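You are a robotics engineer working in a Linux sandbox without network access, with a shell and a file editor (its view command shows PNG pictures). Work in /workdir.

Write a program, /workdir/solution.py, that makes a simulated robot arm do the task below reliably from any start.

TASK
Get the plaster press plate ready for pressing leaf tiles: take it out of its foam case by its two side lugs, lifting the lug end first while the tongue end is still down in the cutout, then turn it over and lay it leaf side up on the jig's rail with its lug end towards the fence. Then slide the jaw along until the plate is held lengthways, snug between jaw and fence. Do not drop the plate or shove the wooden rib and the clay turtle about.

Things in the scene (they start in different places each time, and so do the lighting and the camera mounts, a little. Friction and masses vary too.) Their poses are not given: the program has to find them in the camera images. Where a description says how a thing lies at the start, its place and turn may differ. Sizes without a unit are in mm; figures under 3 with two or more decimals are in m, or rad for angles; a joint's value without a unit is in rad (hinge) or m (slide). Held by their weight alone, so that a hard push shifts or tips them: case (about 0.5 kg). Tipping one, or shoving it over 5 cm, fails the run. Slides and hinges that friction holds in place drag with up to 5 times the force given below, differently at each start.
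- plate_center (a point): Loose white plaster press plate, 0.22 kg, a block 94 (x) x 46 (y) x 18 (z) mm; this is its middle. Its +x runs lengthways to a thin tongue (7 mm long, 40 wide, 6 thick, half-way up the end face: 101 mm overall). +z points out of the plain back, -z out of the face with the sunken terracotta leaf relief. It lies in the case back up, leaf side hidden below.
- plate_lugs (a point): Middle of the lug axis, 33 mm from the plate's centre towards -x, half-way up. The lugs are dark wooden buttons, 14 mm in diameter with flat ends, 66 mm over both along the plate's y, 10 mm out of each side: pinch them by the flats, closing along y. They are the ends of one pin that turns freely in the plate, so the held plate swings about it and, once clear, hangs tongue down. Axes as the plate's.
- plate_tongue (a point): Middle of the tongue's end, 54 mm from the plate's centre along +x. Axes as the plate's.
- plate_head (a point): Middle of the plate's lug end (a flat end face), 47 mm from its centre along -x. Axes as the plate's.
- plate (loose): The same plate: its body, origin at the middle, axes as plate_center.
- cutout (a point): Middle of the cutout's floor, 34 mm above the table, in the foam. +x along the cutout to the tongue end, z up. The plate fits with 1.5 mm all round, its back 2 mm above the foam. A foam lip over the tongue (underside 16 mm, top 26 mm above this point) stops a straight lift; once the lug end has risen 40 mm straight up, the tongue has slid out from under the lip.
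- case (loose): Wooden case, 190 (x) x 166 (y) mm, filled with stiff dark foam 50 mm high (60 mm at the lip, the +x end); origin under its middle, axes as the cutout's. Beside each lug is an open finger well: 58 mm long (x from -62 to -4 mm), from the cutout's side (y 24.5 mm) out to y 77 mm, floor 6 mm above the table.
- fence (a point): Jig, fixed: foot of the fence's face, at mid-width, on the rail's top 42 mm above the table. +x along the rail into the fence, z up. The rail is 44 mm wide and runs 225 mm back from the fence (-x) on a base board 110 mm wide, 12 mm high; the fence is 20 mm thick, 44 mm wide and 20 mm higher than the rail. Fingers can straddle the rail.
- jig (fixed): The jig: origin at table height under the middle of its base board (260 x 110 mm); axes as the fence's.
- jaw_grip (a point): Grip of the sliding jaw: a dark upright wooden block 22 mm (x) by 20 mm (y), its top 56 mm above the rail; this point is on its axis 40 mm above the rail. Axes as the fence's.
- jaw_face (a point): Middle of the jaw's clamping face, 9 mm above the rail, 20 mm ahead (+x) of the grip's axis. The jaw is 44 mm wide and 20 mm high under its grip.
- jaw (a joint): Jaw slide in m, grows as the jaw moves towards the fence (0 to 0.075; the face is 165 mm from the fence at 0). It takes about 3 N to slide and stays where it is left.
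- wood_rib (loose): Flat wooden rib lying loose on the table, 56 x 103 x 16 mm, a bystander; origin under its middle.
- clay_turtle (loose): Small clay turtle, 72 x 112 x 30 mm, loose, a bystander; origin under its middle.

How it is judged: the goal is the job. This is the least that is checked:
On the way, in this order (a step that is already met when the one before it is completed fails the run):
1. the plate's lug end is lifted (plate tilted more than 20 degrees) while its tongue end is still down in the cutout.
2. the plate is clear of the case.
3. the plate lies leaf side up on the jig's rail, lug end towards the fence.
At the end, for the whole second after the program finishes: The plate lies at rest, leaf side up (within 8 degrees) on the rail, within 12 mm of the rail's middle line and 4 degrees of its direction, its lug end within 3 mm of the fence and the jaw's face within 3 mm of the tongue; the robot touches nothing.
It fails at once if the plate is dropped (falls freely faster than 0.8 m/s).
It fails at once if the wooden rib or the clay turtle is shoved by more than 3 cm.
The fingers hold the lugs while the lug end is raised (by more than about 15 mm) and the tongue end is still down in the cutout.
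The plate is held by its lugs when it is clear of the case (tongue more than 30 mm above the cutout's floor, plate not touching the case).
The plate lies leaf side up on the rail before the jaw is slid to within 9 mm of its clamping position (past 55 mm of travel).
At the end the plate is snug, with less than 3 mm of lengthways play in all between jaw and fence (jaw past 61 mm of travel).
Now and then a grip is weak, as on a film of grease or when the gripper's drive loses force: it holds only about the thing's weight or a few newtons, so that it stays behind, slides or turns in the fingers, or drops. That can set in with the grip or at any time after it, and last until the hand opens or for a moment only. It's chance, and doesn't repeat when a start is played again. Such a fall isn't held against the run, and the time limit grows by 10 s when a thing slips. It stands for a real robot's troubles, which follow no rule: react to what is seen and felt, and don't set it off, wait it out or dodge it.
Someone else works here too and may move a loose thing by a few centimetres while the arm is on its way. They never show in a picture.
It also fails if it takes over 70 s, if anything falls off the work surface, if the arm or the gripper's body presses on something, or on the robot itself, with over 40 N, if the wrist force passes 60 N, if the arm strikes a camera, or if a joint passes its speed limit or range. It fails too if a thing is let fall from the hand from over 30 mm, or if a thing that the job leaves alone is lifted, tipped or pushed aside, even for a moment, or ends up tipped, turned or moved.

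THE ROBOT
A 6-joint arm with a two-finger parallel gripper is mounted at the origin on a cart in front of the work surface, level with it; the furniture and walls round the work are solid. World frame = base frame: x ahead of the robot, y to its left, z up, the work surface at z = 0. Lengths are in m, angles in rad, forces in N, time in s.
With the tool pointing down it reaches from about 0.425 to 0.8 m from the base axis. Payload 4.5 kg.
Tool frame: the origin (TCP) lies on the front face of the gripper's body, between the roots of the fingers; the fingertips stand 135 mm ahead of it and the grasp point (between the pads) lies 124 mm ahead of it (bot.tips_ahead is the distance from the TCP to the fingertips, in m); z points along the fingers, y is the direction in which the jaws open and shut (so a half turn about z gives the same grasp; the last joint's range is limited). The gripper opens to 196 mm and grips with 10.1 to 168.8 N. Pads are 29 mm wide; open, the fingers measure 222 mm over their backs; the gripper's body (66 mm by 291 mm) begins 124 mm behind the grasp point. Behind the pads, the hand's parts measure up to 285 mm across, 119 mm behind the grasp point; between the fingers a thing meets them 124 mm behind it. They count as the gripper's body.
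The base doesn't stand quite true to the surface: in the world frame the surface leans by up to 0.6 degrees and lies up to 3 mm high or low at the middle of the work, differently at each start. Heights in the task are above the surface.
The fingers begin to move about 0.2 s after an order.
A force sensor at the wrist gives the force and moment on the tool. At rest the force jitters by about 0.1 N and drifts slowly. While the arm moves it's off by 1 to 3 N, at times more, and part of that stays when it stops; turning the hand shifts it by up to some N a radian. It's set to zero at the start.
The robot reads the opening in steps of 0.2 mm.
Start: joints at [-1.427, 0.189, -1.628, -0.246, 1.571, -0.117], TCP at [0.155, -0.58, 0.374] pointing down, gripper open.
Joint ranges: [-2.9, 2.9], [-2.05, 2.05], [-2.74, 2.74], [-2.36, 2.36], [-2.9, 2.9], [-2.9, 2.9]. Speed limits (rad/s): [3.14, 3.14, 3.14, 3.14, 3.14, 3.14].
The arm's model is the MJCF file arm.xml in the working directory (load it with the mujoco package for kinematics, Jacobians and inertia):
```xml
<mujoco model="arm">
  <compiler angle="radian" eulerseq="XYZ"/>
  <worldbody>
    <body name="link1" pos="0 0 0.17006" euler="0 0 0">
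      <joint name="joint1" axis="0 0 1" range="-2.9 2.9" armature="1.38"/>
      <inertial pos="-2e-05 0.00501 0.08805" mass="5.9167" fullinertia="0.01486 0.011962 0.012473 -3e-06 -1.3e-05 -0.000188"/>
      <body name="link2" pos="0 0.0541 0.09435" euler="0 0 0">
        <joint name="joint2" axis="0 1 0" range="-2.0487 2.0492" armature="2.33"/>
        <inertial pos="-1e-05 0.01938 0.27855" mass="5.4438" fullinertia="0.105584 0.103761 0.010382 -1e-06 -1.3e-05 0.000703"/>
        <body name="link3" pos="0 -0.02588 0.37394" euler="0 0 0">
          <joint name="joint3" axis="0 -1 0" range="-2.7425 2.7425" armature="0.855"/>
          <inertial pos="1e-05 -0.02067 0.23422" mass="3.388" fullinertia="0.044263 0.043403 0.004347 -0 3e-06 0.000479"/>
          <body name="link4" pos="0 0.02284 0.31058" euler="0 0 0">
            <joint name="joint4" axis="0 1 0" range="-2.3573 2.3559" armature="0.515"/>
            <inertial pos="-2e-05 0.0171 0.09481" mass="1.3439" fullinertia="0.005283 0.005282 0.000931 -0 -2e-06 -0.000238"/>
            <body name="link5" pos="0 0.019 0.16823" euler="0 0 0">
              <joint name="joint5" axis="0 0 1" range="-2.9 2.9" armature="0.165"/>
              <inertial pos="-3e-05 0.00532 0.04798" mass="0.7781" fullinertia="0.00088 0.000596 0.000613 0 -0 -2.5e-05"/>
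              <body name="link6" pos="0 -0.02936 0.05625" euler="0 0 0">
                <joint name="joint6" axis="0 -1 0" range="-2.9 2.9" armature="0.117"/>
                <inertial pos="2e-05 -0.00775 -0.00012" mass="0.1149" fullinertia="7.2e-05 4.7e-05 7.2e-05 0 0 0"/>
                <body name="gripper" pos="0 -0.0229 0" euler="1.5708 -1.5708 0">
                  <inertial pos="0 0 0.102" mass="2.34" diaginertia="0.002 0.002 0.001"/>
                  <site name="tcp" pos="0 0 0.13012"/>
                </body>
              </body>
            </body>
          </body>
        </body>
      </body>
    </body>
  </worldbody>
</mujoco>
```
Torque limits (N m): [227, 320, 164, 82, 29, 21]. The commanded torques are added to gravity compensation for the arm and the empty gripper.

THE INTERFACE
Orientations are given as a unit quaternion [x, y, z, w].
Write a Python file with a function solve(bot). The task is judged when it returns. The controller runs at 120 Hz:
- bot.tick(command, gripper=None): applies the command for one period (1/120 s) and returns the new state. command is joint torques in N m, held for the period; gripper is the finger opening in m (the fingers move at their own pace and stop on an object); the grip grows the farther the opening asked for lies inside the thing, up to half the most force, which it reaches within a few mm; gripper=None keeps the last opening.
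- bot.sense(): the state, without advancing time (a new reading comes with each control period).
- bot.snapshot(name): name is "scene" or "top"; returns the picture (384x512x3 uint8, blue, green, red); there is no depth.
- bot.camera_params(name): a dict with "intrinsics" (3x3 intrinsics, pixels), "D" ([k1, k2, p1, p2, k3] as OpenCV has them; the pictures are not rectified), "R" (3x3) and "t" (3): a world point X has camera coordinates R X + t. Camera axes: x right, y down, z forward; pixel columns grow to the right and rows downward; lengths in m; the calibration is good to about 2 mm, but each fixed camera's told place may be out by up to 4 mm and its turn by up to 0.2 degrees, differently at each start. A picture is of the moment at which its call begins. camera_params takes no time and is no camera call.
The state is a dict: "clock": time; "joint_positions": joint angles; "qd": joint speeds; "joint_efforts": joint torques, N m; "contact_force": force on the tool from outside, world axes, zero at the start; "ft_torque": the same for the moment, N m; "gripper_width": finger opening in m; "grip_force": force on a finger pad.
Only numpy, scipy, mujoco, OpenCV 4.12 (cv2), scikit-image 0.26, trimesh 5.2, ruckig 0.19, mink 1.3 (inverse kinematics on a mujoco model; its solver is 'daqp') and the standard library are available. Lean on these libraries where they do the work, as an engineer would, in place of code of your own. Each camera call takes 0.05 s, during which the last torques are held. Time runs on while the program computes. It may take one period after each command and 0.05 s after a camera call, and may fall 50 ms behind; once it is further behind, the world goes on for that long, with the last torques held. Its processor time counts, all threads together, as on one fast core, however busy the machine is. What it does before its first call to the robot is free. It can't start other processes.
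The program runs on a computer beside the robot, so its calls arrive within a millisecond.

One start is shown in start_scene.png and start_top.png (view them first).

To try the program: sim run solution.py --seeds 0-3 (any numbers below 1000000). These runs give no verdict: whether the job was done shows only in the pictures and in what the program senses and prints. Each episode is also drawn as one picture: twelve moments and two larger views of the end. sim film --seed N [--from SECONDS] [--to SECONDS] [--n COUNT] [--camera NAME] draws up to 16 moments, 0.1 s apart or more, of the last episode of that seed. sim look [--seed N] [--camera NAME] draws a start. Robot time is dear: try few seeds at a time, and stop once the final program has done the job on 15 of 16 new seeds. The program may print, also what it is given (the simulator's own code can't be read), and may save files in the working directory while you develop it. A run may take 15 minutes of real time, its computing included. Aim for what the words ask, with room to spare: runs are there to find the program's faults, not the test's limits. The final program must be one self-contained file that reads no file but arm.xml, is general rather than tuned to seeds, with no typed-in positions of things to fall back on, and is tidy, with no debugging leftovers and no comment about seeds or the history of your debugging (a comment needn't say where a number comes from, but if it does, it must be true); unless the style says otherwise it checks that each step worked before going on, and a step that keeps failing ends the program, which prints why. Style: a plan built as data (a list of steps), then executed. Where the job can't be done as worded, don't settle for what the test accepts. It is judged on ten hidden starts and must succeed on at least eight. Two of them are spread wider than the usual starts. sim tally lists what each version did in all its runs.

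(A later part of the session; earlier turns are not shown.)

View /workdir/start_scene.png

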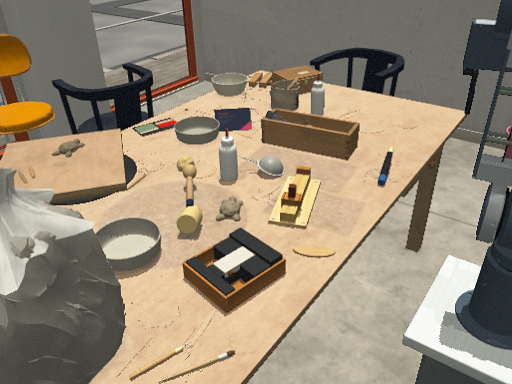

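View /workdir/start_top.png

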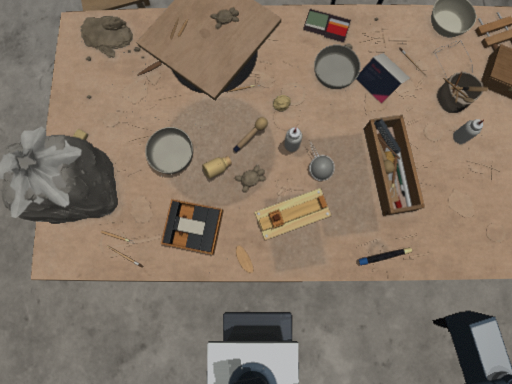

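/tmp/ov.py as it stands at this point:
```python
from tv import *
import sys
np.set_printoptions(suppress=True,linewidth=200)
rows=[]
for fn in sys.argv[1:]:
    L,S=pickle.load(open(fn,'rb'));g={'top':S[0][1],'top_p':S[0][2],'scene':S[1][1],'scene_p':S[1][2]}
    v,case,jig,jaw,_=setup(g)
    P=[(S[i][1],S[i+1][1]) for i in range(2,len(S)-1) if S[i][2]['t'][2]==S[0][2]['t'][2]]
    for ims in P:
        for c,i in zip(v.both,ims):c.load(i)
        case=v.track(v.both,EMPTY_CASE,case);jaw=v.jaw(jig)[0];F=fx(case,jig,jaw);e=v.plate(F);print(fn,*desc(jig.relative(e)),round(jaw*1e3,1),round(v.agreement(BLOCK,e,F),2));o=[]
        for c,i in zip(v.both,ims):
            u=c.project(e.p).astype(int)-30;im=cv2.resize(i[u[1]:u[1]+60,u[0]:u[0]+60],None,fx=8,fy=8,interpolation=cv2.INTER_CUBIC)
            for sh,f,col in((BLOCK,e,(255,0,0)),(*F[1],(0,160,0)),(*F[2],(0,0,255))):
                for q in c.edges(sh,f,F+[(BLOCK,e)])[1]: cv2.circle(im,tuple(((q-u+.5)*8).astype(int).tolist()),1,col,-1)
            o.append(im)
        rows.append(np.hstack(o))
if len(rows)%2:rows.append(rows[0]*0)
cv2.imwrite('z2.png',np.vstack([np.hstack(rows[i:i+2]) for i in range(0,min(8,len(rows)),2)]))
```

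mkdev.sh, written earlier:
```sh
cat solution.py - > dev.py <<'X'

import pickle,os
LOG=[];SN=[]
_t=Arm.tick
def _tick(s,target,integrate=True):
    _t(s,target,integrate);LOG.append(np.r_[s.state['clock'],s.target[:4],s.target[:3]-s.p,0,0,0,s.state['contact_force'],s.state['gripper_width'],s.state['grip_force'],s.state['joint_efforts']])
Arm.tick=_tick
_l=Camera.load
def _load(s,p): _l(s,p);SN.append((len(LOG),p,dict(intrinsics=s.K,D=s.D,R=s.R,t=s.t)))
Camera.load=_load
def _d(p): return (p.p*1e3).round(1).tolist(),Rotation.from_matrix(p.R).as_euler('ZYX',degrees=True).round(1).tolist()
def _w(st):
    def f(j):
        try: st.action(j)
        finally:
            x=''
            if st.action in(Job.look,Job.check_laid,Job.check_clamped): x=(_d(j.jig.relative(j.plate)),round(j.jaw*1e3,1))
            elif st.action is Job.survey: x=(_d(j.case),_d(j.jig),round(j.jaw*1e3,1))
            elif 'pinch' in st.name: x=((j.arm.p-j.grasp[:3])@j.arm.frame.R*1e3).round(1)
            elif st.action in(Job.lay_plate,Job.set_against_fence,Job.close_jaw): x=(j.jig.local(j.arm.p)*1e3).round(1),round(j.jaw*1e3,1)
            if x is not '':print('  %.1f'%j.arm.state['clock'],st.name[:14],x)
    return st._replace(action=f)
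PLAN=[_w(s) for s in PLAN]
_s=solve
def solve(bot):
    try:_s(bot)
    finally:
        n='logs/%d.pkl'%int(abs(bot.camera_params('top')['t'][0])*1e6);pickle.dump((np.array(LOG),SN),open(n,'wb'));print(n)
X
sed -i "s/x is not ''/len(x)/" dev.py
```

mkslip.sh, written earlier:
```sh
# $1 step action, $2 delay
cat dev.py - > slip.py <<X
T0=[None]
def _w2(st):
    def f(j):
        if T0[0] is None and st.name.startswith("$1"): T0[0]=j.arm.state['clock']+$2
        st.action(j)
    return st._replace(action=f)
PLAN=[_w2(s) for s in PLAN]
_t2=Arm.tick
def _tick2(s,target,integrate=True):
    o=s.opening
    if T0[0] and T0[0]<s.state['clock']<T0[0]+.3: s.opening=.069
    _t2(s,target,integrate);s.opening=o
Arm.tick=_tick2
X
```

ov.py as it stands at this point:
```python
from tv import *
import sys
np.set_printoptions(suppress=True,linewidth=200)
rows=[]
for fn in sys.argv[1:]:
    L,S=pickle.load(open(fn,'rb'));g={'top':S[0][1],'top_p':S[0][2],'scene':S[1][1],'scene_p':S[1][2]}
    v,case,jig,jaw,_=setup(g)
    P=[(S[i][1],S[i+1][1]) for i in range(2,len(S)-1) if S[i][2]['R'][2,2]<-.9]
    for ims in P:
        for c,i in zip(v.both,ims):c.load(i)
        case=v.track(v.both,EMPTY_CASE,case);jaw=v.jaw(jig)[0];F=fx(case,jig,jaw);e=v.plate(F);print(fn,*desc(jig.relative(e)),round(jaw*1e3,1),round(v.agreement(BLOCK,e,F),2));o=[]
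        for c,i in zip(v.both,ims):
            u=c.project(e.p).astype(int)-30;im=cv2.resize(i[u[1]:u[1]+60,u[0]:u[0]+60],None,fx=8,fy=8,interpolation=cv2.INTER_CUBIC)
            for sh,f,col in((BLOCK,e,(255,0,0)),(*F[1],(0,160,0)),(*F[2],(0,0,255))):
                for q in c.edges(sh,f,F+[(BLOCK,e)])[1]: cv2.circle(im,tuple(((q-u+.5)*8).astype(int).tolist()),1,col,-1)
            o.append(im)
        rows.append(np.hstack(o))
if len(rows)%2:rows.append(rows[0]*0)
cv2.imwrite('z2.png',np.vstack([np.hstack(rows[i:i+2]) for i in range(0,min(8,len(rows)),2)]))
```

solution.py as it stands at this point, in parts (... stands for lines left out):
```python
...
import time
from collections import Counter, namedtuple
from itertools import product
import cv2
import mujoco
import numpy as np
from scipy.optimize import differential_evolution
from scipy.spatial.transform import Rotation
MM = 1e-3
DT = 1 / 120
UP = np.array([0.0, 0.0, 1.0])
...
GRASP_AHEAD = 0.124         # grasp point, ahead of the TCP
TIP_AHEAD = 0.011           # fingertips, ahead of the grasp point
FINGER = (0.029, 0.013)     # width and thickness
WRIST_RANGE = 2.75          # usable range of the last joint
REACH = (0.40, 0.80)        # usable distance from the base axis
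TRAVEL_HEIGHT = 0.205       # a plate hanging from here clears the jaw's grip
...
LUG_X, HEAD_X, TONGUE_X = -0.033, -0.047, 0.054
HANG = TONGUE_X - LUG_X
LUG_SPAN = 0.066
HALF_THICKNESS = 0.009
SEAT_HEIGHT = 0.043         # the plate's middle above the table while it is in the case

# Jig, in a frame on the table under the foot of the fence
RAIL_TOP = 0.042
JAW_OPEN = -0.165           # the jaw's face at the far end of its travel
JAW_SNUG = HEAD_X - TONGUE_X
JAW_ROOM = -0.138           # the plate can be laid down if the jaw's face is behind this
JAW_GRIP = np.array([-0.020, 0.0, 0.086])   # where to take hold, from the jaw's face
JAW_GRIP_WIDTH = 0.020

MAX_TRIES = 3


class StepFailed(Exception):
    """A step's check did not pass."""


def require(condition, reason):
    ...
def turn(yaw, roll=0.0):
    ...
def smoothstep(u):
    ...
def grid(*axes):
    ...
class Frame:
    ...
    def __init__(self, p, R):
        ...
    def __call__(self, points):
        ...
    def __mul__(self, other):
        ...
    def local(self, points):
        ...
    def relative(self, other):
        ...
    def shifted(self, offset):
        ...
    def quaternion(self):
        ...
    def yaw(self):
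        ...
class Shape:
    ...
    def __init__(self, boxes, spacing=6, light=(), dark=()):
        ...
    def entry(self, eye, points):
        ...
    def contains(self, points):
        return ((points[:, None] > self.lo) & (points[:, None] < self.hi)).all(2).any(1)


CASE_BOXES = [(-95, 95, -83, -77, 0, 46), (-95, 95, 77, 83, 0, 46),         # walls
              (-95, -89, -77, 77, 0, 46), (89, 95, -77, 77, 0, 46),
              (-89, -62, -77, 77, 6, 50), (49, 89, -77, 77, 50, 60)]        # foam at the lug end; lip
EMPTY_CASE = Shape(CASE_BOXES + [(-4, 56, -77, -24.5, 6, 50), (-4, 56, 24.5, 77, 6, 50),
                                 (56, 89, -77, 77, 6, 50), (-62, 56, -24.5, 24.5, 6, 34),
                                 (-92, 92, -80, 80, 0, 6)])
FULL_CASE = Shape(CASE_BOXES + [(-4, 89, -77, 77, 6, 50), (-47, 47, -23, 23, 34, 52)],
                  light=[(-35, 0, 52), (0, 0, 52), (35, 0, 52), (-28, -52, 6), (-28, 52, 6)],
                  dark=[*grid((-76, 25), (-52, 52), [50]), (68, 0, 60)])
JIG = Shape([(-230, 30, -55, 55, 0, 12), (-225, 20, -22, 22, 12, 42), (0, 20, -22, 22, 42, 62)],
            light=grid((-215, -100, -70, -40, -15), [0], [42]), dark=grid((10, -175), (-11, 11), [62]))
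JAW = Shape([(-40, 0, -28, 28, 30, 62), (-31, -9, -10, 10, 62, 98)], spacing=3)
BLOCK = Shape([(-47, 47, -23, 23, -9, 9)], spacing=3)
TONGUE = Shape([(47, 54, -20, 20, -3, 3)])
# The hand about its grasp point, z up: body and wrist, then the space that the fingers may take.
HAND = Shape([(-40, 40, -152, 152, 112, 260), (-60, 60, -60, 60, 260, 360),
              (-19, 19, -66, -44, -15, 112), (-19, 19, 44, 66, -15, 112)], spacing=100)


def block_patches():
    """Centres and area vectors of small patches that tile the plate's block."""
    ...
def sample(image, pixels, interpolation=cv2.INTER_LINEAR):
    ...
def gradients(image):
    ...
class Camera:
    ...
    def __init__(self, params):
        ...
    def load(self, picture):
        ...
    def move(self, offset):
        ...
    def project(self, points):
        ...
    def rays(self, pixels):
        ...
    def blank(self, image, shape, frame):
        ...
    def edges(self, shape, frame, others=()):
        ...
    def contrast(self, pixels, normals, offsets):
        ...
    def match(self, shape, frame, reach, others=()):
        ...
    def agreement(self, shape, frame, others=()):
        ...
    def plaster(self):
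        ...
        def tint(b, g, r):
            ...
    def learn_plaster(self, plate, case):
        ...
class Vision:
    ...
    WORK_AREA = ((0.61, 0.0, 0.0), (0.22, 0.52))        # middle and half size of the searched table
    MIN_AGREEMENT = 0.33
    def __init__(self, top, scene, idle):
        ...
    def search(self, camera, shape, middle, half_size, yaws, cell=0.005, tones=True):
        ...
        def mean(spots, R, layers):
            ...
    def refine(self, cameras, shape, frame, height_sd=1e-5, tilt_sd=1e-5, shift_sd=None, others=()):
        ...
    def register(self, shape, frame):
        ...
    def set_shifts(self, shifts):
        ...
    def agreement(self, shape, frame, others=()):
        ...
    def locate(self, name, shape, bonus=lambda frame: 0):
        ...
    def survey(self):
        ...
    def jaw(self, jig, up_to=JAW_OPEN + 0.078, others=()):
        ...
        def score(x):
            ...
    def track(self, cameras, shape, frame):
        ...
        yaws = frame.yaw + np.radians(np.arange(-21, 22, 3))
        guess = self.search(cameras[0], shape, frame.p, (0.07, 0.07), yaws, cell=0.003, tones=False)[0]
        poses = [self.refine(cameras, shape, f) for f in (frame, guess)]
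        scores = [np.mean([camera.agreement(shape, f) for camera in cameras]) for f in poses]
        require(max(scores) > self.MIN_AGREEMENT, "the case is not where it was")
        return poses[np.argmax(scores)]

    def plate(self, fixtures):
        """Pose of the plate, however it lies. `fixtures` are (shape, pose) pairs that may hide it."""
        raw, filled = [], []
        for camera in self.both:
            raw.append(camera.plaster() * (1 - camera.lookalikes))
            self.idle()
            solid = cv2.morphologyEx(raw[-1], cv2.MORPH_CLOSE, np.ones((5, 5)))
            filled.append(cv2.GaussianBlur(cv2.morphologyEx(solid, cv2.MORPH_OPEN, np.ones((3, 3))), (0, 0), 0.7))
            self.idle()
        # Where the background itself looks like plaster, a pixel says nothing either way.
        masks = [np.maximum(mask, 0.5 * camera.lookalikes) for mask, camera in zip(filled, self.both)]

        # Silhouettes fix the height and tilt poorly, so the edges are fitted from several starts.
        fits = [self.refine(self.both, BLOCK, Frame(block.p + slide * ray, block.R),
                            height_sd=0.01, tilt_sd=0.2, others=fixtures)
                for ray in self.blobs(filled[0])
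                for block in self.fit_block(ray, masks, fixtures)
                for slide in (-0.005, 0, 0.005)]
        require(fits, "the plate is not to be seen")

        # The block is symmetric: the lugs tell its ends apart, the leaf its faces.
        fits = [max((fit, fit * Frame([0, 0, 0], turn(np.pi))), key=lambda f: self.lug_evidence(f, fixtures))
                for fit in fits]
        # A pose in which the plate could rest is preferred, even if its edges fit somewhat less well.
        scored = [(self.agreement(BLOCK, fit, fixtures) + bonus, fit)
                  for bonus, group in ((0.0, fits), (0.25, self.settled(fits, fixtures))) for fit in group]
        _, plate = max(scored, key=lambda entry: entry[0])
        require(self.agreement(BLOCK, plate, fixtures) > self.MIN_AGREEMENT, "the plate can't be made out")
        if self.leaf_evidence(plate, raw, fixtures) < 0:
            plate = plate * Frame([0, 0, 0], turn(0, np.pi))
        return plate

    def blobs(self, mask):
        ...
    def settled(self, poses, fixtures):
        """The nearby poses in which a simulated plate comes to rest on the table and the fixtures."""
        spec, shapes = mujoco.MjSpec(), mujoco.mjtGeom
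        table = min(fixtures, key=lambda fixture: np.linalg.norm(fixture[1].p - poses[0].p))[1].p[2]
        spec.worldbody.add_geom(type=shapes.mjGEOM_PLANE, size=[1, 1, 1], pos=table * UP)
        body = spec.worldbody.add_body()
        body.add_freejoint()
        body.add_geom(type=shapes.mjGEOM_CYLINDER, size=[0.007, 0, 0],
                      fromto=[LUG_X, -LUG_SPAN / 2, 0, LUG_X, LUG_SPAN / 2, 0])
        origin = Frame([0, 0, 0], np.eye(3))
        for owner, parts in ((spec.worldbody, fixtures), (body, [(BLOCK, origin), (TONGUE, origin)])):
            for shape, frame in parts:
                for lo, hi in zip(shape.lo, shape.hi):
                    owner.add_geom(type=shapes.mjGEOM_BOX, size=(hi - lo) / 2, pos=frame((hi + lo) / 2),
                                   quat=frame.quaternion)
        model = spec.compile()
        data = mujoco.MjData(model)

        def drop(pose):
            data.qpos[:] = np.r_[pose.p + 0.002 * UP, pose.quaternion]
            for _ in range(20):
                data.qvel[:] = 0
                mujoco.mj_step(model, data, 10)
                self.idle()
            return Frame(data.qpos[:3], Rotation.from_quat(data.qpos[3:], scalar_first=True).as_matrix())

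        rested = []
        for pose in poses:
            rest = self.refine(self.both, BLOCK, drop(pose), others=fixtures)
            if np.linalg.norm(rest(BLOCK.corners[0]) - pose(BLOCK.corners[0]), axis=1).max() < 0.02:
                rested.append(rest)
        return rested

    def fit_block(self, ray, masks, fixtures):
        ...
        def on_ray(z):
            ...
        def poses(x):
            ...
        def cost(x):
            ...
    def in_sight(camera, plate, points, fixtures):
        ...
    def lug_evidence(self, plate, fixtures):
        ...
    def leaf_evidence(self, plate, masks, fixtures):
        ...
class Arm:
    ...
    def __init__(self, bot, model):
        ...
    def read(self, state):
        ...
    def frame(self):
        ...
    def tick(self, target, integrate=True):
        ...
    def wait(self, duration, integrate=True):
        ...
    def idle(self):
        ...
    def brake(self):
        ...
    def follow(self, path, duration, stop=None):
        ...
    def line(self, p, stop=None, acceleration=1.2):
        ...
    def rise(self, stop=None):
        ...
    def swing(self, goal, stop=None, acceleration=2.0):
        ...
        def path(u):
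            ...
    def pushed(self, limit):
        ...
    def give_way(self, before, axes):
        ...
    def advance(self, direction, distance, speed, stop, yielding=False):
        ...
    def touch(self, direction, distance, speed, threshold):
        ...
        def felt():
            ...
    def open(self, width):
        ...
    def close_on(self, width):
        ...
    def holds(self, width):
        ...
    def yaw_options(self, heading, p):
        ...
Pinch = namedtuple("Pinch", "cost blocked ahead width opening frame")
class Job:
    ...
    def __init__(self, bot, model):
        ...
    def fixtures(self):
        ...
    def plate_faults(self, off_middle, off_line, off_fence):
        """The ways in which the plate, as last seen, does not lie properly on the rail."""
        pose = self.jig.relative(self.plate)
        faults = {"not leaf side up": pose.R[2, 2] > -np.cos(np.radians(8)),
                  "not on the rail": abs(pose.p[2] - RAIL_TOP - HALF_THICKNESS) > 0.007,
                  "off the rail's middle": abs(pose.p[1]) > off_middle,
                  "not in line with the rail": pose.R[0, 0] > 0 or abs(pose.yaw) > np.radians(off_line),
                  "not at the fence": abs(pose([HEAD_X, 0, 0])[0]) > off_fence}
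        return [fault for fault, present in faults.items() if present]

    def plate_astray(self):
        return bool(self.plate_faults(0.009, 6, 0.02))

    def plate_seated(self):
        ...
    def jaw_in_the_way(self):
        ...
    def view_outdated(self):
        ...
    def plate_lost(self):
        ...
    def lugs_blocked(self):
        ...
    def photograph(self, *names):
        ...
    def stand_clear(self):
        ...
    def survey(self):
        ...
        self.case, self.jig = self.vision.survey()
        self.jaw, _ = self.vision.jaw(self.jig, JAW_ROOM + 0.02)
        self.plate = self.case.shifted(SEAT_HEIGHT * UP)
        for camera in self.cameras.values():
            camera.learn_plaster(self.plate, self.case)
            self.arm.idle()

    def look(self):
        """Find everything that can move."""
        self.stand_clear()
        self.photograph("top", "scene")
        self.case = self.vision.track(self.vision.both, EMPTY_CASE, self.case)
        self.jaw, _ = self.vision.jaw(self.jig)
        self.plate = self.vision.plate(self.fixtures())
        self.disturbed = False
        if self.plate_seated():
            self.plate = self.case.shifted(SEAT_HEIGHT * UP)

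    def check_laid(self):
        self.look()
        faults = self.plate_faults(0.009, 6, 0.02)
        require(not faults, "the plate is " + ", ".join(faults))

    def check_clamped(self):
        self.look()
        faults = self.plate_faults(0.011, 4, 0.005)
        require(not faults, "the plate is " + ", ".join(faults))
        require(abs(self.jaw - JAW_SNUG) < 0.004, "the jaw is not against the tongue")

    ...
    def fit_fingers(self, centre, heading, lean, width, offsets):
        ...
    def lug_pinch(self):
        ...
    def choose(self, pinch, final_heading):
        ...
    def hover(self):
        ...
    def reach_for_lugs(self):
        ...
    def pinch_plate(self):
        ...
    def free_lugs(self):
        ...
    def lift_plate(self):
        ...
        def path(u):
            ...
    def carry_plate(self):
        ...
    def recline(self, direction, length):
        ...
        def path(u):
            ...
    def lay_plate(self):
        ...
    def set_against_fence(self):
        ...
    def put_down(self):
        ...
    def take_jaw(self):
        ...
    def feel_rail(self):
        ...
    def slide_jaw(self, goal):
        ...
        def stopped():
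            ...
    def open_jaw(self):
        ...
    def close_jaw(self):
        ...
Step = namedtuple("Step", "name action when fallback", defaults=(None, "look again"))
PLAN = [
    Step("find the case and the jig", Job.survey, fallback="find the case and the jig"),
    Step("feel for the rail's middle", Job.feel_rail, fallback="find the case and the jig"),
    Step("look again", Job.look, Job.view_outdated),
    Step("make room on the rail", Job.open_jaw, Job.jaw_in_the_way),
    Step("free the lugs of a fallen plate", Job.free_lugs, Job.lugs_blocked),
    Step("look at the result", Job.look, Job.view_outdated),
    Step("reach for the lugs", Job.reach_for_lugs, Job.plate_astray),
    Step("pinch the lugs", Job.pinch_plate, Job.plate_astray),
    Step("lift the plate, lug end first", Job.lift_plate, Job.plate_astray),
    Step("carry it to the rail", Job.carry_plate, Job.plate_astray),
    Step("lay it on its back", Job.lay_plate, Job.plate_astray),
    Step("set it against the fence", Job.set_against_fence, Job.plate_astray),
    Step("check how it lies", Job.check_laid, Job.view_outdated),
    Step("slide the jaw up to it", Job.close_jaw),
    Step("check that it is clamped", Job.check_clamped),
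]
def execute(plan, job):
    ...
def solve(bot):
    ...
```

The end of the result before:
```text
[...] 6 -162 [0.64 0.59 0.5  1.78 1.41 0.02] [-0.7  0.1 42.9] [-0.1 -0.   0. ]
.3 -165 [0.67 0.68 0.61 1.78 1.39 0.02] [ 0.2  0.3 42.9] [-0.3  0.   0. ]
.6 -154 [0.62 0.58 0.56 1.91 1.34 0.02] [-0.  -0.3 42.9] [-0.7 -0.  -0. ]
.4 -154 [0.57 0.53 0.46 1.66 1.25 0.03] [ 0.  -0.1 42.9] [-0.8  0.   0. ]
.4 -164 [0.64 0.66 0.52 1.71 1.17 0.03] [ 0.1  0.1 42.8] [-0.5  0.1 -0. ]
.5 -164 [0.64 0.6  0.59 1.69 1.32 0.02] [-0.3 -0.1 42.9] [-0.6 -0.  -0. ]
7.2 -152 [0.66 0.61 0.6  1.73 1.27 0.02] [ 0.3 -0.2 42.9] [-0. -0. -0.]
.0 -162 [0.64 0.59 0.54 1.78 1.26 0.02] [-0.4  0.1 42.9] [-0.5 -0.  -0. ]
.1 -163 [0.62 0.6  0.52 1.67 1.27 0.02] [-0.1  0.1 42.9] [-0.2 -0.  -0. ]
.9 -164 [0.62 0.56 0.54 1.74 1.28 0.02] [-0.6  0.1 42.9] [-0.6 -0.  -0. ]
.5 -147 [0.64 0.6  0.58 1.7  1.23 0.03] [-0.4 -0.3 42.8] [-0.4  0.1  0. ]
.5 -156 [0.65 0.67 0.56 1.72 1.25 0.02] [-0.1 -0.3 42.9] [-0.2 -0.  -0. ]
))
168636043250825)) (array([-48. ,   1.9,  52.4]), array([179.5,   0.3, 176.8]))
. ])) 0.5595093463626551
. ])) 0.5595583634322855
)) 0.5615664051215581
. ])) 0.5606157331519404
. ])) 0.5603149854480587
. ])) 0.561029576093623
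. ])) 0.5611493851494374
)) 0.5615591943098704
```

```bash
cd /workdir; python - <<'E'
s=open('solution.py').read()
def rep(a,b):
    global s
    assert a in s,a
    s=s.replace(a,b)
rep('''              (-89, -62, -77, 77, 6, 50), (49, 89, -77, 77, 50, 60)]        # foam at the lug end; lip
''','''              (-89, -62, -77, 77, 6, 50), (-63, -48.5, -24.5, 24.5, 6, 50),  # foam at the lug end
              (49, 89, -77, 77, 50, 60)]                                    # lip
''')
rep("(-62, 56, -24.5, 24.5, 6, 34)","(-49, 56, -24.5, 24.5, 6, 34)")
rep('''TONGUE = Shape([(47, 54, -20, 20, -3, 3)])
''','''# Cut a little short, so that a simulated plate does not wedge between jaw and fence.
LOOSE_PLATE = Shape([(-45.5, 47, -23, 23, -9, 9), (47, 51.5, -20, 20, -3, 3)])
''')
rep("[(BLOCK, origin), (TONGUE, origin)]","[(LOOSE_PLATE, origin)]")
open('solution.py','w').write(s)
E
python ov.py logs/*.pkl | grep -v ' 50.9\]'; rm pics/bad*; python -W ignore -u syn.py | sort -n; python tv.py | cut -c 1-100 | head -20; sh mkdev.sh;sh mkslip.sh carry 0.1; sim run slip.py --seeds 13
```

```text
logs/25689.pkl [-47.4  -3.   57.4] [-176.7   -8.4  179.8] -101.0 0.56
logs/45134.pkl [-502.9    0.1   48.7] [-20.2  10.7  -0.1] -154.0 0.76
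logs/60451.pkl [-141.6   96.3    8.9] [176.5  -0.  180. ] -164.0 0.69
logs/60451.pkl [-144.5   97.4    8.9] [175.6  -0.  180. ] -164.0 0.68
200 [2.30037652 0.49611297 0.         1.23302534 1.        ] 0.04 0.041884816753926704 2.891170101
212 lower 3.9 10 [ 552.7 -194.3   96.6] [-89.2  90.    0. ] [ 555.  -198.6   94. ] [-79.2  86.4  -0.5]
228 lower 3.5 9 [ 551.6 -194.1   96.6] [-89.3  90.    0. ] [ 553.  -197.3   94. ] [-80.5  88.   -0.2]
236 lower 3.3 10 [ 553.5 -197.4   96.6] [-90.4  90.    0. ] [ 554.6 -200.    94. ] [-81.3  88.4  -0.6]
238 lower 3.5 11 [ 554.1 -193.6   96.6] [-90.9  90.    0. ] [ 556.4 -197.9   94. ] [-80.5  84.4  -0.7]
330 lower 5.3 1 [ 544.7 -202.8   94.9] [-95.1  90.    0. ] [ 548.3 -208.8   92.2] [-94.2  83.4  -0.3]
416 up 3.0 9 [493.1  84.6  85. ] [-79.5  90.    0. ] [493.4  84.1  82.4] [ 109.5   88.6 -180. ]
446 carry 7.1 0 [ 661.7 -138.2   88.8] [-107.1   62.7    0. ] [ 660.8 -140.9   88.8] [-107.    70.2    0.5]
456 lower 7.0 1 [ 668.7 -139.8   89.4] [-106.3   64.3    0. ] [ 668.4 -142.8   89.1] [-107.4   71.6    0.4]
0 [529.7 301.1   0.4] [ 564.1 -187.1   -2.4] -110.3 -147 [0.61 0.65 0.54 1.79 1.17 0.02] [-0.7  0.1 
1 [601.6 256.4  -1.8] [ 478.5 -194.1   -2.8] -88.5 -160 [0.59 0.64 0.58 1.67 1.22 0.02] [-0.2  0.2 4
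2 [609.4 223.3  -2.7] [ 508.6 -223.2   -5.2] -104.2 -155 [0.63 0.59 0.59 1.61 1.18 0.02] [-0.6  0.1 
3 [602.5 200.7  -2.1] [ 546.4 -400.3   -3.5] -89.3 -157 [0.63 0.6  0.51 1.6  1.13 0.02] [-0.1  0.  4
4 [584.  206.1  -1.4] [ 549.9 -327.     0.6] -90.8 -156 [0.65 0.62 0.51 1.65 1.11 0.02] [-0.2 -0.1 4
5 [506.3 187.9  -1.8] [ 595.4 -320.    -3.6] -100.7 -157 [0.64 0.6  0.54 1.63 1.2  0.02] [-0.1 -0.1 
6 [531.2 105.3   0.7] [ 593.4 -369.5   -1.9] -75.9 -166 [0.62 0.57 0.52 1.6  1.14 0.02] [-0.5  0.2 4
7 [559.1 239.3   0. ] [ 492.4 -300.4   -4.9] -99.2 -160 [0.63 0.6  0.43 1.6  1.05 0.02] [-0.1  0.  4
8 [506.9 276.4  -0.9] [ 523.8 -333.8   -1.1] -99.6 -162 [0.63 0.58 0.5  1.6  1.11 0.02] [-0.7  0.  4
9 [605.6 182.4  -3.4] [ 586.5 -353.3   -3.5] -107.3 -166 [0.67 0.68 0.61 1.66 1.22 0.02] [ 0.3  0.3 
10 [545.7 126.2  -0.6] [ 475.2 -308.1   -1.9] -96.6 -154 [0.62 0.58 0.56 1.76 1.24 0.03] [-0.1 -0.3 
11 [530.9 140.2  -5.8] [ 540.2 -355.9   -3. ] -89.4 -154 [0.57 0.53 0.47 1.64 1.24 0.02] [ 0.  -0.1 
12 [610.8 224.2  -1.7] [ 518.7 -318.7    0.4] -88.4 -164 [0.64 0.66 0.53 1.82 1.18 0.02] [ 0.1  0.3 
13 [512.1 248.4  -0.1] [ 626.2 -208.6   -1. ] -77.5 -164 [0.63 0.6  0.59 1.57 1.13 0.02] [-0.3 -0.2 
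14 [492.3  84.8  -2.9] [ 619.8 -286.6   -2.5] -107.2 -152 [0.65 0.61 0.6  1.65 1.14 0.02] [ 0.3 -0.2
15 [548.3 310.6  -1.7] [ 646.9 -208.2   -6.4] -96.0 -162 [0.63 0.59 0.54 1.64 1.13 0.02] [-0.3  0.  
16 [531.2 243.6  -1.9] [ 592.2 -321.5   -2.8] -82.1 -163 [0.62 0.6  0.52 1.63 1.13 0.02] [-0.1  0.1 
17 [544.4 261.3   0.5] [ 621.5 -270.3   -2.7] -85.9 -164 [0.62 0.56 0.54 1.67 1.19 0.02] [-0.4  0.1 
18 [562.5 235.8  -2.2] [ 523.3 -267.2   -3.6] -80.5 -146 [0.64 0.6  0.58 1.66 1.17 0.02] [-0.4 -0.3 
19 [573.1 254.5  -1.7] [ 447.3 -150.8   -2.8] -92.5 -156 [0.65 0.67 0.56 1.71 1.15 0.02] [-0.1 -0.2 
seed 13: ran (51.46 s)
  peaks (forces smoothed over 0.04 s; joint_speed as a share of its limit): {'wrist_N': 24.34, 'joint_speed': 0.57}
  printed:
      1.9 find the case  (([512.2, 248.3, -0.2], [-99.6, -0.0, -0.0]), ([626.2, -208.7, -1.0], [-77.5, -0.0, -0.0]), np.float64(-163.5))
      11.7 pinch the lugs [-0.  -0.1 -0.1]
    15.2 s: 'carry it to the rail' failed: the plate slipped out of the fingers
      18.9 look again (([-401.1, -20.1, 69.7], [115.9, 0.0, 180.0]), np.float64(-163.5))
      23.8 pinch the lugs [-0.1 -0.1  9.7]
      31.7 lay it on its  (array([-24. ,   0.1,  58.1]), np.float64(-163.5))
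      33.6 set it against (array([-14.9,  -0.1,  55.2]), np.float64(-163.5))
      38.9 check how it l (([-47.2, -0.0, 50.9], [-179.6, -0.0, 179.9]), np.float64(-163.5))
      45.9 slide the jaw  (array([-112.1,   -1.7,   87.2]), np.float64(-100.9))
      50.2 check that it  (([-46.9, -0.3, 50.9], [-179.5, -0.0, 180.0]), np.float64(-101.5))
    50.2 s: the plate lies leaf side up, clamped between jaw and fence.
    logs/17354.pkl
seed 13 drawn, picture: /workdir/pics/film_38_13.png
1 run
```

```bash
cd /workdir; python - <<'E'
s=open('solution.py').read()
def rep(a,b):
    global s
    assert a in s,a
    s=s.replace(a,b)
rep('''# Cut a little short, so that a simulated plate does not wedge between jaw and fence.
LOOSE_PLATE = Shape([(-45.5, 47, -23, 23, -9, 9), (47, 51.5, -20, 20, -3, 3)])
''','''TONGUE = Shape([(47, 54, -20, 20, -3, 3)])
''')
rep("[(LOOSE_PLATE, origin)]","[(BLOCK, origin), (TONGUE, origin)]")
rep('''    def plate(self, fixtures):
        """Pose of the plate, however it lies. `fixtures` are (shape, pose) pairs that may hide it."""''','''    def plate(self, fixtures, expected=None):
        """Pose of the plate, however it lies. `fixtures` are (shape, pose) pairs that may bear or hide it."""''')
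a=s.index("        # The block is symmetric: the lugs");b=s.index("        if self.leaf_evidence(plate")
s=s[:a]+'''        def lug_end_right(pose):
            return max((pose, pose * Frame([0, 0, 0], turn(np.pi))), key=lambda f: self.lug_evidence(f, fixtures))

        # A pose in which the plate could rest is preferred, even if its edges fit somewhat less well.
        fits = [lug_end_right(fit) for fit in fits]
        scored = [(self.agreement(BLOCK, fit, fixtures) + bonus, fit)
                  for bonus, group in ((0.0, fits), (0.25, self.settled(fits, fixtures))) for fit in group]
        _, plate = max(scored, key=lambda entry: entry[0])
        if expected is not None and np.linalg.norm(plate.p - expected.p) < 0.012:
            # Seen about where it was felt to lie: its height and tilt are known better than they can be seen.
            level = Frame([*plate.p[:2], expected.p[2]], turn(plate.yaw))
            level = self.refine(self.both, BLOCK, level, others=fixtures)
            if self.agreement(BLOCK, level, fixtures) > self.agreement(BLOCK, plate, fixtures) - 0.25:
                plate = lug_end_right(level)
        require(self.agreement(BLOCK, plate, fixtures) > self.MIN_AGREEMENT, "the plate can't be made out")
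'''+s[b:]
rep("if expected is not None and np.linalg.norm(plate.p - expected.p) < 0.012:","if expected is not None and np.linalg.norm(plate.p - expected) < 0.012:")
rep("expected.p[2]]","expected[2]]")
rep('''        """Pose of the plate, however it lies. `fixtures` are (shape, pose) pairs that may bear or hide it."""''','''        """Pose of the plate, however it lies.

        `fixtures` are (shape, pose) pairs that may bear or hide it; `expected` is where its middle
        should be if it has just been laid flat.
        """''')
rep("    def look(self):","    def look(self, expected=None):")
rep("self.vision.plate(self.fixtures())","self.vision.plate(self.fixtures(), expected)")
rep("        self.look()\n","        self.look(self.jig(CLAMPED))\n")
rep("JAW_OPEN = ","CLAMPED = np.array([HEAD_X, 0.0, RAIL_TOP + HALF_THICKNESS])    # the plate's middle at the end\nJAW_OPEN = ")
rep("abs(pose.p[2] - RAIL_TOP - HALF_THICKNESS)","abs(pose.p[2] - CLAMPED[2])")
rep('''        faults = self.plate_faults(0.009, 6, 0.02)
''','''        faults = self.plate_faults(*LAID_WITHIN)
''');rep("self.plate_faults(0.009, 6, 0.02)","self.plate_faults(*LAID_WITHIN)");rep("self.plate_faults(0.011, 4, 0.005)","self.plate_faults(*CLAMPED_WITHIN)")
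rep("MAX_TRIES = 3","""# How far the plate may seem to be off the rail's middle, off its direction (degrees) and off the fence
LAID_WITHIN = (0.009, 6, 0.020)
CLAMPED_WITHIN = (0.011, 4, 0.004)

MAX_TRIES = 3""")
open('solution.py','w').write(s)
E
sed -i 's/e=v.plate(F);/e=v.plate(F,jig(CLAMPED));/' ov.py; python ov.py logs/*.pkl; rm pics/bad*; python -W ignore -u syn.py | grep '^200 \['; sed -n '/^class Job/,$p' solution.py
```

```text
logs/17125.pkl [-47.1   2.5  51. ] [ 178.6    0.  -180. ] -155.0 0.55
logs/17125.pkl [-46.6   2.3  51. ] [ 179.1    0.  -180. ] -100.5 0.57
logs/17354.pkl [-401.1  -20.1   69.7] [115.9   0.  180. ] -163.5 0.73
logs/17354.pkl [-47.2  -0.   51. ] [-179.7    0.   180. ] -163.5 0.69
logs/17354.pkl [-47.   -0.3  51. ] [-179.5   -0.   180. ] -101.5 0.68
logs/25689.pkl [-46.9  -0.   51. ] [179.7  -0.  180. ] -157.5 0.51
logs/25689.pkl [-46.8  -1.4  51. ] [-177.2   -0.   180. ] -101.0 0.46
logs/26449.pkl [-47.2   2.3  51. ] [-179.3   -0.  -180. ] -157.5 0.58
logs/26449.pkl [-46.6   1.9  51. ] [-178.6   -0.  -180. ] -101.5 0.59
logs/27219.pkl [-46.9   6.1  51. ] [178.2   0.  180. ] -156.0 0.58
logs/27219.pkl [-46.6   5.8  51. ] [178.8   0.  180. ] -101.5 0.59
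logs/27722.pkl [-47.4   3.3  51. ] [177.7  -0.  180. ] -165.5 0.54
logs/27722.pkl [-47.    2.9  51. ] [178.7  -0.  180. ] -101.5 0.58
logs/27724.pkl [-47.   4.  51.] [178.9  -0.  180. ] -162.0 0.54
logs/27724.pkl [-46.8   3.7  51. ] [179.8  -0.  180. ] -101.0 0.57
logs/31476.pkl [-47.2   2.9  51. ] [178.6   0.  180. ] -159.0 0.63
logs/31476.pkl [-47.3   2.7  51. ] [179.9   0.  180. ] -101.5 0.69
logs/35011.pkl [-75.9  -4.2  50.9] [174.8  -0.  179.9] -152.5 0.61
logs/35011.pkl [-47.6   1.1  51. ] [179.7   0.  180. ] -152.5 0.6
logs/35011.pkl [-47.3   1.   51. ] [178.9   0.  180. ] -100.5 0.6
logs/39368.pkl [-46.8   1.9  51. ] [179.1  -0.  180. ] -154.0 0.56
logs/39368.pkl [-46.8   1.7  51. ] [-179.3    0.   180. ] -100.5 0.62
logs/45134.pkl [-502.9    0.1   48.7] [-20.2  10.6  -0. ] -154.0 0.76
logs/45134.pkl [-47.    0.4  51. ] [-179.5    0.   180. ] -154.0 0.68
logs/45134.pkl [-46.8   0.3  51. ] [-179.    0.  180.] -101.0 0.7
logs/49628.pkl [-47.3   0.4  51. ] [-179.2    0.  -180. ] -160.0 0.61
logs/49628.pkl [-46.8   0.3  51. ] [-179.2    0.  -180. ] -100.5 0.65
logs/59910.pkl [-46.9   6.3  51. ] [178.5   0.  180. ] -165.5 0.68
logs/59910.pkl [-46.9   6.2  51. ] [178.5   0.  180. ] -166.0 0.69
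logs/59910.pkl [-46.9   6.2  51. ] [178.6   0.  180. ] -165.5 0.69
logs/59910.pkl [-46.9   6.3  51. ] [178.6   0.  180. ] -165.5 0.69
logs/60451.pkl [-141.6   96.3    8.9] [ 176.5   -0.  -180. ] -164.0 0.69
logs/60451.pkl [-144.6   97.4    8.9] [ 175.7   -0.  -180. ] -164.0 0.68
logs/60451.pkl [-79.8   0.2  50.9] [-179.     0.   179.9] -164.0 0.68
logs/60451.pkl [-46.8   0.   51. ] [-180.   -0. -180.] -164.0 0.65
logs/60451.pkl [-47.   -0.1  51. ] [-179.5   -0.  -180. ] -101.5 0.66
200 [0.3773851  0.42274082 0.         1.23778459 1.        ] 0.03 0.031413612565445025 2.798504856000001
class Job:
    """What is known about the scene, and the steps that the plan is made of."""

    def __init__(self, bot, model):
        self.bot, self.arm = bot, Arm(bot, model)
        self.cameras = {name: Camera(bot.camera_params(name)) for name in ("top", "scene")}
        self.vision = Vision(self.cameras["top"], self.cameras["scene"], self.arm.idle)
        self.case = self.jig = self.plate = self.jaw = None
        self.disturbed = False      # whether anything may have moved since the last full look
        self.pinch = None           # the chosen way to hold the plate,
        self.grasp = None           # the hand's pose for it,
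        self.lay_yaw = None         # and the hand's yaw when it gets to the rail
        self.obstructed = None      # where the plate lay when the fingers could not get down beside it

    # What is known

    def fixtures(self):
        return [(EMPTY_CASE, self.case), (JIG, self.jig), (JAW, self.jig.shifted([self.jaw, 0, 0]))]

    def plate_faults(self, off_middle, off_line, off_fence):
        """The ways in which the plate, as last seen, does not lie properly on the rail."""
        pose = self.jig.relative(self.plate)
        faults = {"not leaf side up": pose.R[2, 2] > -np.cos(np.radians(8)),
                  "not on the rail": abs(pose.p[2] - CLAMPED[2]) > 0.007,
                  "off the rail's middle": abs(pose.p[1]) > off_middle,
                  "not in line with the rail": pose.R[0, 0] > 0 or abs(pose.yaw) > np.radians(off_line),
                  "not at the fence": abs(pose([HEAD_X, 0, 0])[0]) > off_fence}
        return [fault for fault, present in faults.items() if present]

    def plate_astray(self):
        return bool(self.plate_faults(*LAID_WITHIN))

    def plate_seated(self):
        pose = self.case.relative(self.plate)
        return np.linalg.norm(pose.p - SEAT_HEIGHT * UP) < 0.006 and min(pose.R.diagonal()) > 0.99

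    def jaw_in_the_way(self):
        return self.plate_astray() and self.jaw > JAW_ROOM

    def view_outdated(self):
        return self.disturbed

    def plate_lost(self):
        return self.pinch is None or not self.arm.holds(self.pinch.width)

    def lugs_blocked(self):
        if self.plate_seated() or not self.plate_astray():
            return False
        met_before = self.obstructed is not None and np.linalg.norm(self.plate.p - self.obstructed) < 0.005
        return met_before or self.lug_pinch().blocked

    # Looking

    def photograph(self, *names):
        self.arm.wait(0.2)
        for name in names:
            self.cameras[name].load(self.bot.snapshot(name))
            self.arm.read(self.bot.sense())
            self.arm.wait(0.05)

    def stand_clear(self):
        """Get out of the cameras' way, empty-handed."""
        if not self.plate_lost():
            self.put_down()
        self.pinch = None
        self.arm.rise()
        self.arm.swing(self.arm.home)

    def survey(self):
        self.stand_clear()
        self.photograph("top", "scene")
        self.case, self.jig = self.vision.survey()
        self.jaw, _ = self.vision.jaw(self.jig, JAW_ROOM + 0.02)
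        self.plate = self.case.shifted(SEAT_HEIGHT * UP)
        for camera in self.cameras.values():
            camera.learn_plaster(self.plate, self.case)
            self.arm.idle()

    def look(self, expected=None):
        """Find everything that can move."""
        self.stand_clear()
        self.photograph("top", "scene")
        self.case = self.vision.track(self.vision.both, EMPTY_CASE, self.case)
        self.jaw, _ = self.vision.jaw(self.jig)
        self.plate = self.vision.plate(self.fixtures(), expected)
        self.disturbed = False
        if self.plate_seated():
            self.plate = self.case.shifted(SEAT_HEIGHT * UP)

    def check_laid(self):
        self.look(self.jig(CLAMPED))
        faults = self.plate_faults(*LAID_WITHIN)
        require(not faults, "the plate is " + ", ".join(faults))

    def check_clamped(self):
        self.look(self.jig(CLAMPED))
        faults = self.plate_faults(*CLAMPED_WITHIN)
        require(not faults, "the plate is " + ", ".join(faults))
        require(abs(self.jaw - JAW_SNUG) < 0.004, "the jaw is not against the tongue")

    # Handling the plate

    def fit_fingers(self, centre, heading, lean, width, offsets):
        """The way to straddle `width` at a point of the plate that keeps clearest of the case and jig."""
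        frame = Frame(centre, turn(heading, np.clip(lean, -0.4, 0.4) if abs(lean) > 0.1 else 0.0))
        options = []
        for ahead, gap in product(offsets, (0.031, 0.020, 0.012)):
            hits = []
            for margin in (0.0, 0.003, 0.006):
                across = (width + gap) / 2 + np.linspace(-margin, FINGER[1] + margin, 3)
                fingers = frame(grid(ahead + np.linspace(-1, 1, 5) * (FINGER[0] / 2 + margin),
                                     np.r_[across, -across], (-0.004, 0.005, 0.02, 0.045)))
                hits.append(any(s.contains(f.local(fingers)).any() for s, f in self.fixtures()))
            options.append(Pinch(0.1 * sum(hits) + 3 * abs(ahead) - gap, hits[0], ahead, width, width + gap,
                                 frame.shifted([ahead, 0, -0.004])))
            self.arm.idle()
        return min(options, key=lambda pinch: pinch.cost)

    def lug_pinch(self):
        return self.fit_fingers(self.plate([LUG_X, 0, 0]), self.plate.yaw, np.arcsin(self.plate.R[2, 1]),
                                LUG_SPAN, np.arange(-3, 4) * 0.004)

    def choose(self, pinch, final_heading):
        """Adopt a pinch, the way round that turns the wrist least to end at `final_heading` over the rail."""
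        arm, frame = self.arm, pinch.frame
        require(abs(self.plate.R[2, 1]) < np.sin(np.radians(40)), "the plate lies on its side")
        require(REACH[0] < np.hypot(*frame.p[:2]) < REACH[1], "the plate is out of reach")
        options = []
        for half_turn in (0, np.pi):
            for (yaw, first), (lay_yaw, second) in product(
                    arm.yaw_options(frame.yaw + half_turn, frame.p),
                    arm.yaw_options(final_heading + half_turn, self.jig([-0.07, 0, 0]))):
                cost = abs(first - arm.data.qpos[5]) + 2 * abs(second - first)
                options.append((cost, yaw, lay_yaw, np.cos(half_turn) * np.arcsin(frame.R[2, 1])))
        require(options, "the wrist can't turn far enough")
        _, yaw, self.lay_yaw, roll = min(options)
        self.pinch, self.grasp = pinch, np.r_[frame.p, yaw, roll]
        arm.opening = pinch.opening

    def hover(self):
        """Bring the open fingers to just short of the chosen pinch."""
        self.disturbed = True
        pose = self.grasp + np.r_[0.075 * self.pinch.frame.R[:, 2], 0, 0]
        if np.linalg.norm(pose[:2] - self.arm.target[:2]) > 0.08:
            self.arm.rise()
            self.arm.swing(np.r_[pose[:2], max(pose[2], TRAVEL_HEIGHT), pose[3:]])
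        self.arm.swing(pose)

    def reach_for_lugs(self):
        """Hover over the lugs, following the case if it has been moved meanwhile."""
        scene = self.cameras["scene"]
        for _ in range(MAX_TRIES):
            self.choose(self.lug_pinch(), self.jig.yaw)
            self.hover()
            if not self.plate_seated():
                return
            self.photograph("scene")
            scene.blank(scene.clear, HAND, self.arm.frame)
            case = self.vision.track([scene], FULL_CASE, self.case)
            marks = FULL_CASE.corners[-1]
            if np.abs(case(marks) - self.case(marks)).max() < 0.003:
                return
            print("The case has been moved; following it.")
            self.case, self.plate = case, case.shifted(SEAT_HEIGHT * UP)
        raise StepFailed("the case keeps moving")

    def pinch_plate(self):
        arm, pinch = self.arm, self.pinch
        down = -pinch.frame.R[:, 2]
        if arm.touch(down, (self.grasp[:3] - arm.target[:3]) @ down, 0.06, 6):
            # Beside a plate that lies on a flat surface the fingertips land early, which will do.
            if (self.grasp[:3] - arm.p) @ down > TIP_AHEAD + 0.002:
                self.obstructed = self.plate.p
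                raise StepFailed("the fingers hit something on the way down")
            arm.line(arm.target[:3] - 0.001 * down)
        for _ in range(2):
            arm.close_on(pinch.width)
            if not self.plate_lost() and arm.state["grip_force"] > 55:
                return
            arm.open(pinch.opening)
        raise StepFailed("the fingers got no firm hold on the plate")

    def free_lugs(self):
        """Take a fallen plate by its block and move it to the rail, where its lugs can be reached."""
        arm, plate = self.arm, self.plate
        sense = np.sign(plate.R[2, 2])
        crossways = self.fit_fingers(plate.p, plate.yaw, np.arcsin(plate.R[2, 1]), 2 * BLOCK.hi[0, 1],
                                     sense * np.array([-0.006, 0, 0.01, 0.02]))
        lengthways = self.fit_fingers(plate([(HEAD_X + TONGUE_X) / 2, 0, 0]), plate.yaw + np.pi / 2,
                                      -sense * np.arcsin(plate.R[2, 0]), TONGUE_X - HEAD_X, (-0.008, 0, 0.008))
        pinch = min(crossways, lengthways, key=lambda option: option.cost)
        require(not pinch.blocked, "there is no room for the fingers round the plate")
        heading = self.jig.yaw + pinch.frame.yaw - plate.yaw
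        self.choose(pinch, heading)
        self.hover()
        self.pinch_plate()
        spot = self.jig([self.jaw / 2, 0, RAIL_TOP + 0.045]) + pinch.ahead * turn(heading)[:, 0]
        arm.line(np.r_[arm.target[:2], 0.14], self.plate_lost)
        arm.swing(np.r_[spot[:2], 0.14, self.lay_yaw, 0], self.plate_lost, acceleration=1.0)
        require(not self.plate_lost(), "the plate slipped out of the fingers")
        arm.line(spot)
        landed = arm.touch(-UP, 0.05, 0.03, 4)
        arm.open(pinch.width + 0.012)
        require(landed, "the rail was not felt under the plate")

    def lift_plate(self):
        """Raise the lug end straight up until the tongue is out from under the lip, then on until it hangs."""
        arm, start = self.arm, self.arm.target
        to_tongue = self.plate([TONGUE_X, 0, 0]) - self.plate([LUG_X, 0, 0])
        height = min(max(to_tongue[2] + HANG + 0.003, 0.03), TRAVEL_HEIGHT + 0.02 - start[2])
        snagged = arm.pushed(15)

        def path(u):
            # Moving in over the tongue spares it most of its slide, so the plate hardly swings.
            late = smoothstep(2 * u - 1)
            return start + np.r_[0.4 * late * to_tongue[:2], u * height, 0, -late * start[4]]
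        lifted = arm.follow(path, 0.6 + 16 * height, lambda: self.plate_lost() or snagged())
        lifted = lifted and arm.rise(lambda: self.plate_lost() or snagged())
        require(not self.plate_lost(), "the plate slipped out of the fingers")
        require(lifted, "the plate is caught on something")

    def carry_plate(self):
        """Bring the plate to hang just over the rail, a little ahead of the jaw."""
        arm = self.arm
        x = min(self.jaw + 0.024, -HANG - 0.034)
        spot = self.jig([max(x, self.jaw + 0.018) + self.pinch.ahead, 0, RAIL_TOP + HANG + 0.016])
        arm.swing(np.r_[spot[:2], TRAVEL_HEIGHT, self.lay_yaw, 0], self.plate_lost, acceleration=1.0)
        require(not self.plate_lost(), "the plate slipped out of the fingers")
        bumped = arm.pushed(10)
        lowered = arm.line(spot, lambda: self.plate_lost() or bumped(), acceleration=0.6)
        require(not self.plate_lost(), "the plate slipped out of the fingers")
        require(lowered, "the plate met something above the rail")

    def recline(self, direction, length):
        """Lower the lugs in an arc about the standing tongue, drawing them `length` along."""
        arm, start = self.arm, self.arm.target
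        jammed = arm.pushed(15)

        def path(u):
            sin, cos = np.cos(u * np.pi / 2), np.sin(u * np.pi / 2)
            # The plate stands on the tongue's edge at first, then on the edge of its block.
            height = max(HANG * sin + 0.003 * cos, (HANG - 0.007) * sin + HALF_THICKNESS * cos)
            along = HANG * cos + (length - HANG) * u
            return start + np.r_[along * direction + (height - HANG + 0.002 * u) * UP, 0, 0]
        return arm.follow(path, 2.2, lambda: self.plate_lost() or jammed())

    def lay_plate(self):
        arm, along = self.arm, self.jig.R[:, 0]
        # A weak grip yields before the rail is felt, but by the end of this move the tongue is on it.
        arm.touch(-UP, 0.026, 0.02, 3)
        require(not self.plate_lost(), "the plate slipped out of the fingers")
        reclined = self.recline(along, -0.024 + self.pinch.ahead - self.jig.local(arm.target[:3])[0])
        require(not self.plate_lost(), "the plate slipped out of the fingers")
        require(reclined, "the plate jammed while being laid down")

    def set_against_fence(self):
        arm, along = self.arm, self.jig.R[:, 0]
        at_fence = arm.touch(along, 0.02, 0.02, 4)
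        arm.line(arm.target[:3] - 0.001 * along)
        on_rail = arm.touch(-UP, 0.012, 0.015, 3)
        arm.open(LUG_SPAN + 0.03)
        require(at_fence, "the fence was not felt")
        require(on_rail, "the rail was not felt under the lug end")

    def put_down(self):
        """Lay a plate that is still in the hand on whatever is below it, and let go."""
        arm = self.arm
        if arm.touch(-UP, arm.target[2] - TIP_AHEAD, 0.03, 3):
            heading = arm.target[3] - self.lay_yaw + self.jig.yaw
            self.recline(turn(heading)[:, 0], HANG)
        arm.open(LUG_SPAN + 0.02)

    # Handling the jaw

    def take_jaw(self):
        """Close the fingers on the jaw's grip; returns how far sideways the hand had to give way."""
        arm = self.arm
        grip = self.jig(JAW_GRIP + [self.jaw, 0, 0])
        yaws = [option for a in (0, np.pi) for option in arm.yaw_options(self.jig.yaw + a, grip)]
        yaw, _ = min(yaws, key=lambda option: abs(option[1] - arm.data.qpos[5]))
        arm.opening = JAW_GRIP_WIDTH + 0.03
        arm.rise()
        arm.swing(np.r_[grip[:2], TRAVEL_HEIGHT - 0.03, yaw, 0])
        arm.line(grip + 0.04 * UP)
        require(not arm.touch(-UP, 0.04, 0.06, 6), "the fingers hit something beside the jaw's grip")
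        arm.close_on(JAW_GRIP_WIDTH)
        if not arm.holds(JAW_GRIP_WIDTH):
            arm.open(JAW_GRIP_WIDTH + 0.03)
            raise StepFailed("the jaw's grip is not between the fingers")
        return self.jig.local(arm.p)[1]

    def feel_rail(self):
        """The jaw's grip stands on the rail's middle line: correct the cameras by where it is felt."""
        offset = self.take_jaw() * self.jig.R[:, 1]
        self.arm.open(JAW_GRIP_WIDTH + 0.03)
        for camera in self.cameras.values():
            camera.move(offset)
        for frame in (self.case, self.jig, self.plate):
            frame.p += offset

    def slide_jaw(self, goal):
        """Slide the jaw's face towards `goal`; returns whether a firm stop was met on the way."""
        arm = self.arm
        self.disturbed = True
        self.take_jaw()
        direction, before, start = np.sign(goal - self.jaw) * self.jig.R[:, 0], arm.force, arm.p
        pushes = []

        def stopped():
            # A firm stop is one that takes clearly more than the slide's own drag.
            pushes.append((before - arm.force) @ direction)
            sliding = (arm.p - start) @ direction > 0.015
            return pushes[-1] > (min(np.median(pushes) + 11, 26) if sliding else 26)
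        firm = arm.advance(direction, abs(goal - self.jaw), 0.028,
                           lambda: stopped() or not arm.holds(JAW_GRIP_WIDTH), yielding=True)
        held = arm.holds(JAW_GRIP_WIDTH)
        self.jaw += (arm.p - start) @ self.jig.R[:, 0]
        arm.open(JAW_GRIP_WIDTH + 0.03)
        require(held, "the fingers lost the jaw's grip")
        return firm

    def open_jaw(self):
        self.slide_jaw(JAW_OPEN + 0.005)
        require(self.jaw < JAW_ROOM, "the jaw won't open")

    def close_jaw(self):
        require(self.slide_jaw(JAW_SNUG + 0.018), "the jaw met no firm stop")


# ----------------------------------------------------------------------------------------- plan

# A step runs if `when` is None or true of the job; if it fails, the plan resumes at `fallback`.
Step = namedtuple("Step", "name action when fallback", defaults=(None, "look again"))

PLAN = [
    Step("find the case and the jig", Job.survey, fallback="find the case and the jig"),
    Step("feel for the rail's middle", Job.feel_rail, fallback="find the case and the jig"),
    Step("look again", Job.look, Job.view_outdated),
    Step("make room on the rail", Job.open_jaw, Job.jaw_in_the_way),
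    Step("free the lugs of a fallen plate", Job.free_lugs, Job.lugs_blocked),
    Step("look at the result", Job.look, Job.view_outdated),
    Step("reach for the lugs", Job.reach_for_lugs, Job.plate_astray),
    Step("pinch the lugs", Job.pinch_plate, Job.plate_astray),
    Step("lift the plate, lug end first", Job.lift_plate, Job.plate_astray),
    Step("carry it to the rail", Job.carry_plate, Job.plate_astray),
    Step("lay it on its back", Job.lay_plate, Job.plate_astray),
    Step("set it against the fence", Job.set_against_fence, Job.plate_astray),
    Step("check how it lies", Job.check_laid, Job.view_outdated),
    Step("slide the jaw up to it", Job.close_jaw),
    Step("check that it is clamped", Job.check_clamped),
]


def execute(plan, job):
    names = [step.name for step in plan]
    failures, index = Counter(), 0
    while index < len(plan):
        step = plan[index]
        index += 1
        if step.when and not step.when(job):
            continue
        try:
            step.action(job)
        except StepFailed as reason:
            failures[step.name] += 1
            print(f"{job.arm.state['clock']:.1f} s: '{step.name}' failed: {reason}")
            if failures[step.name] == MAX_TRIES:
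                print(f"Giving up: '{step.name}' has failed {MAX_TRIES} times.")
                return
            index = names.index(step.fallback)
    print(f"{job.arm.state['clock']:.1f} s: the plate lies leaf side up, clamped between jaw and fence.")


def solve(bot):
    cv2.setNumThreads(1)
    model = mujoco.MjModel.from_xml_path("arm.xml")
    model.opt.gravity[:] = 0        # the robot compensates for gravity itself
    execute(PLAN, Job(bot, model))
```

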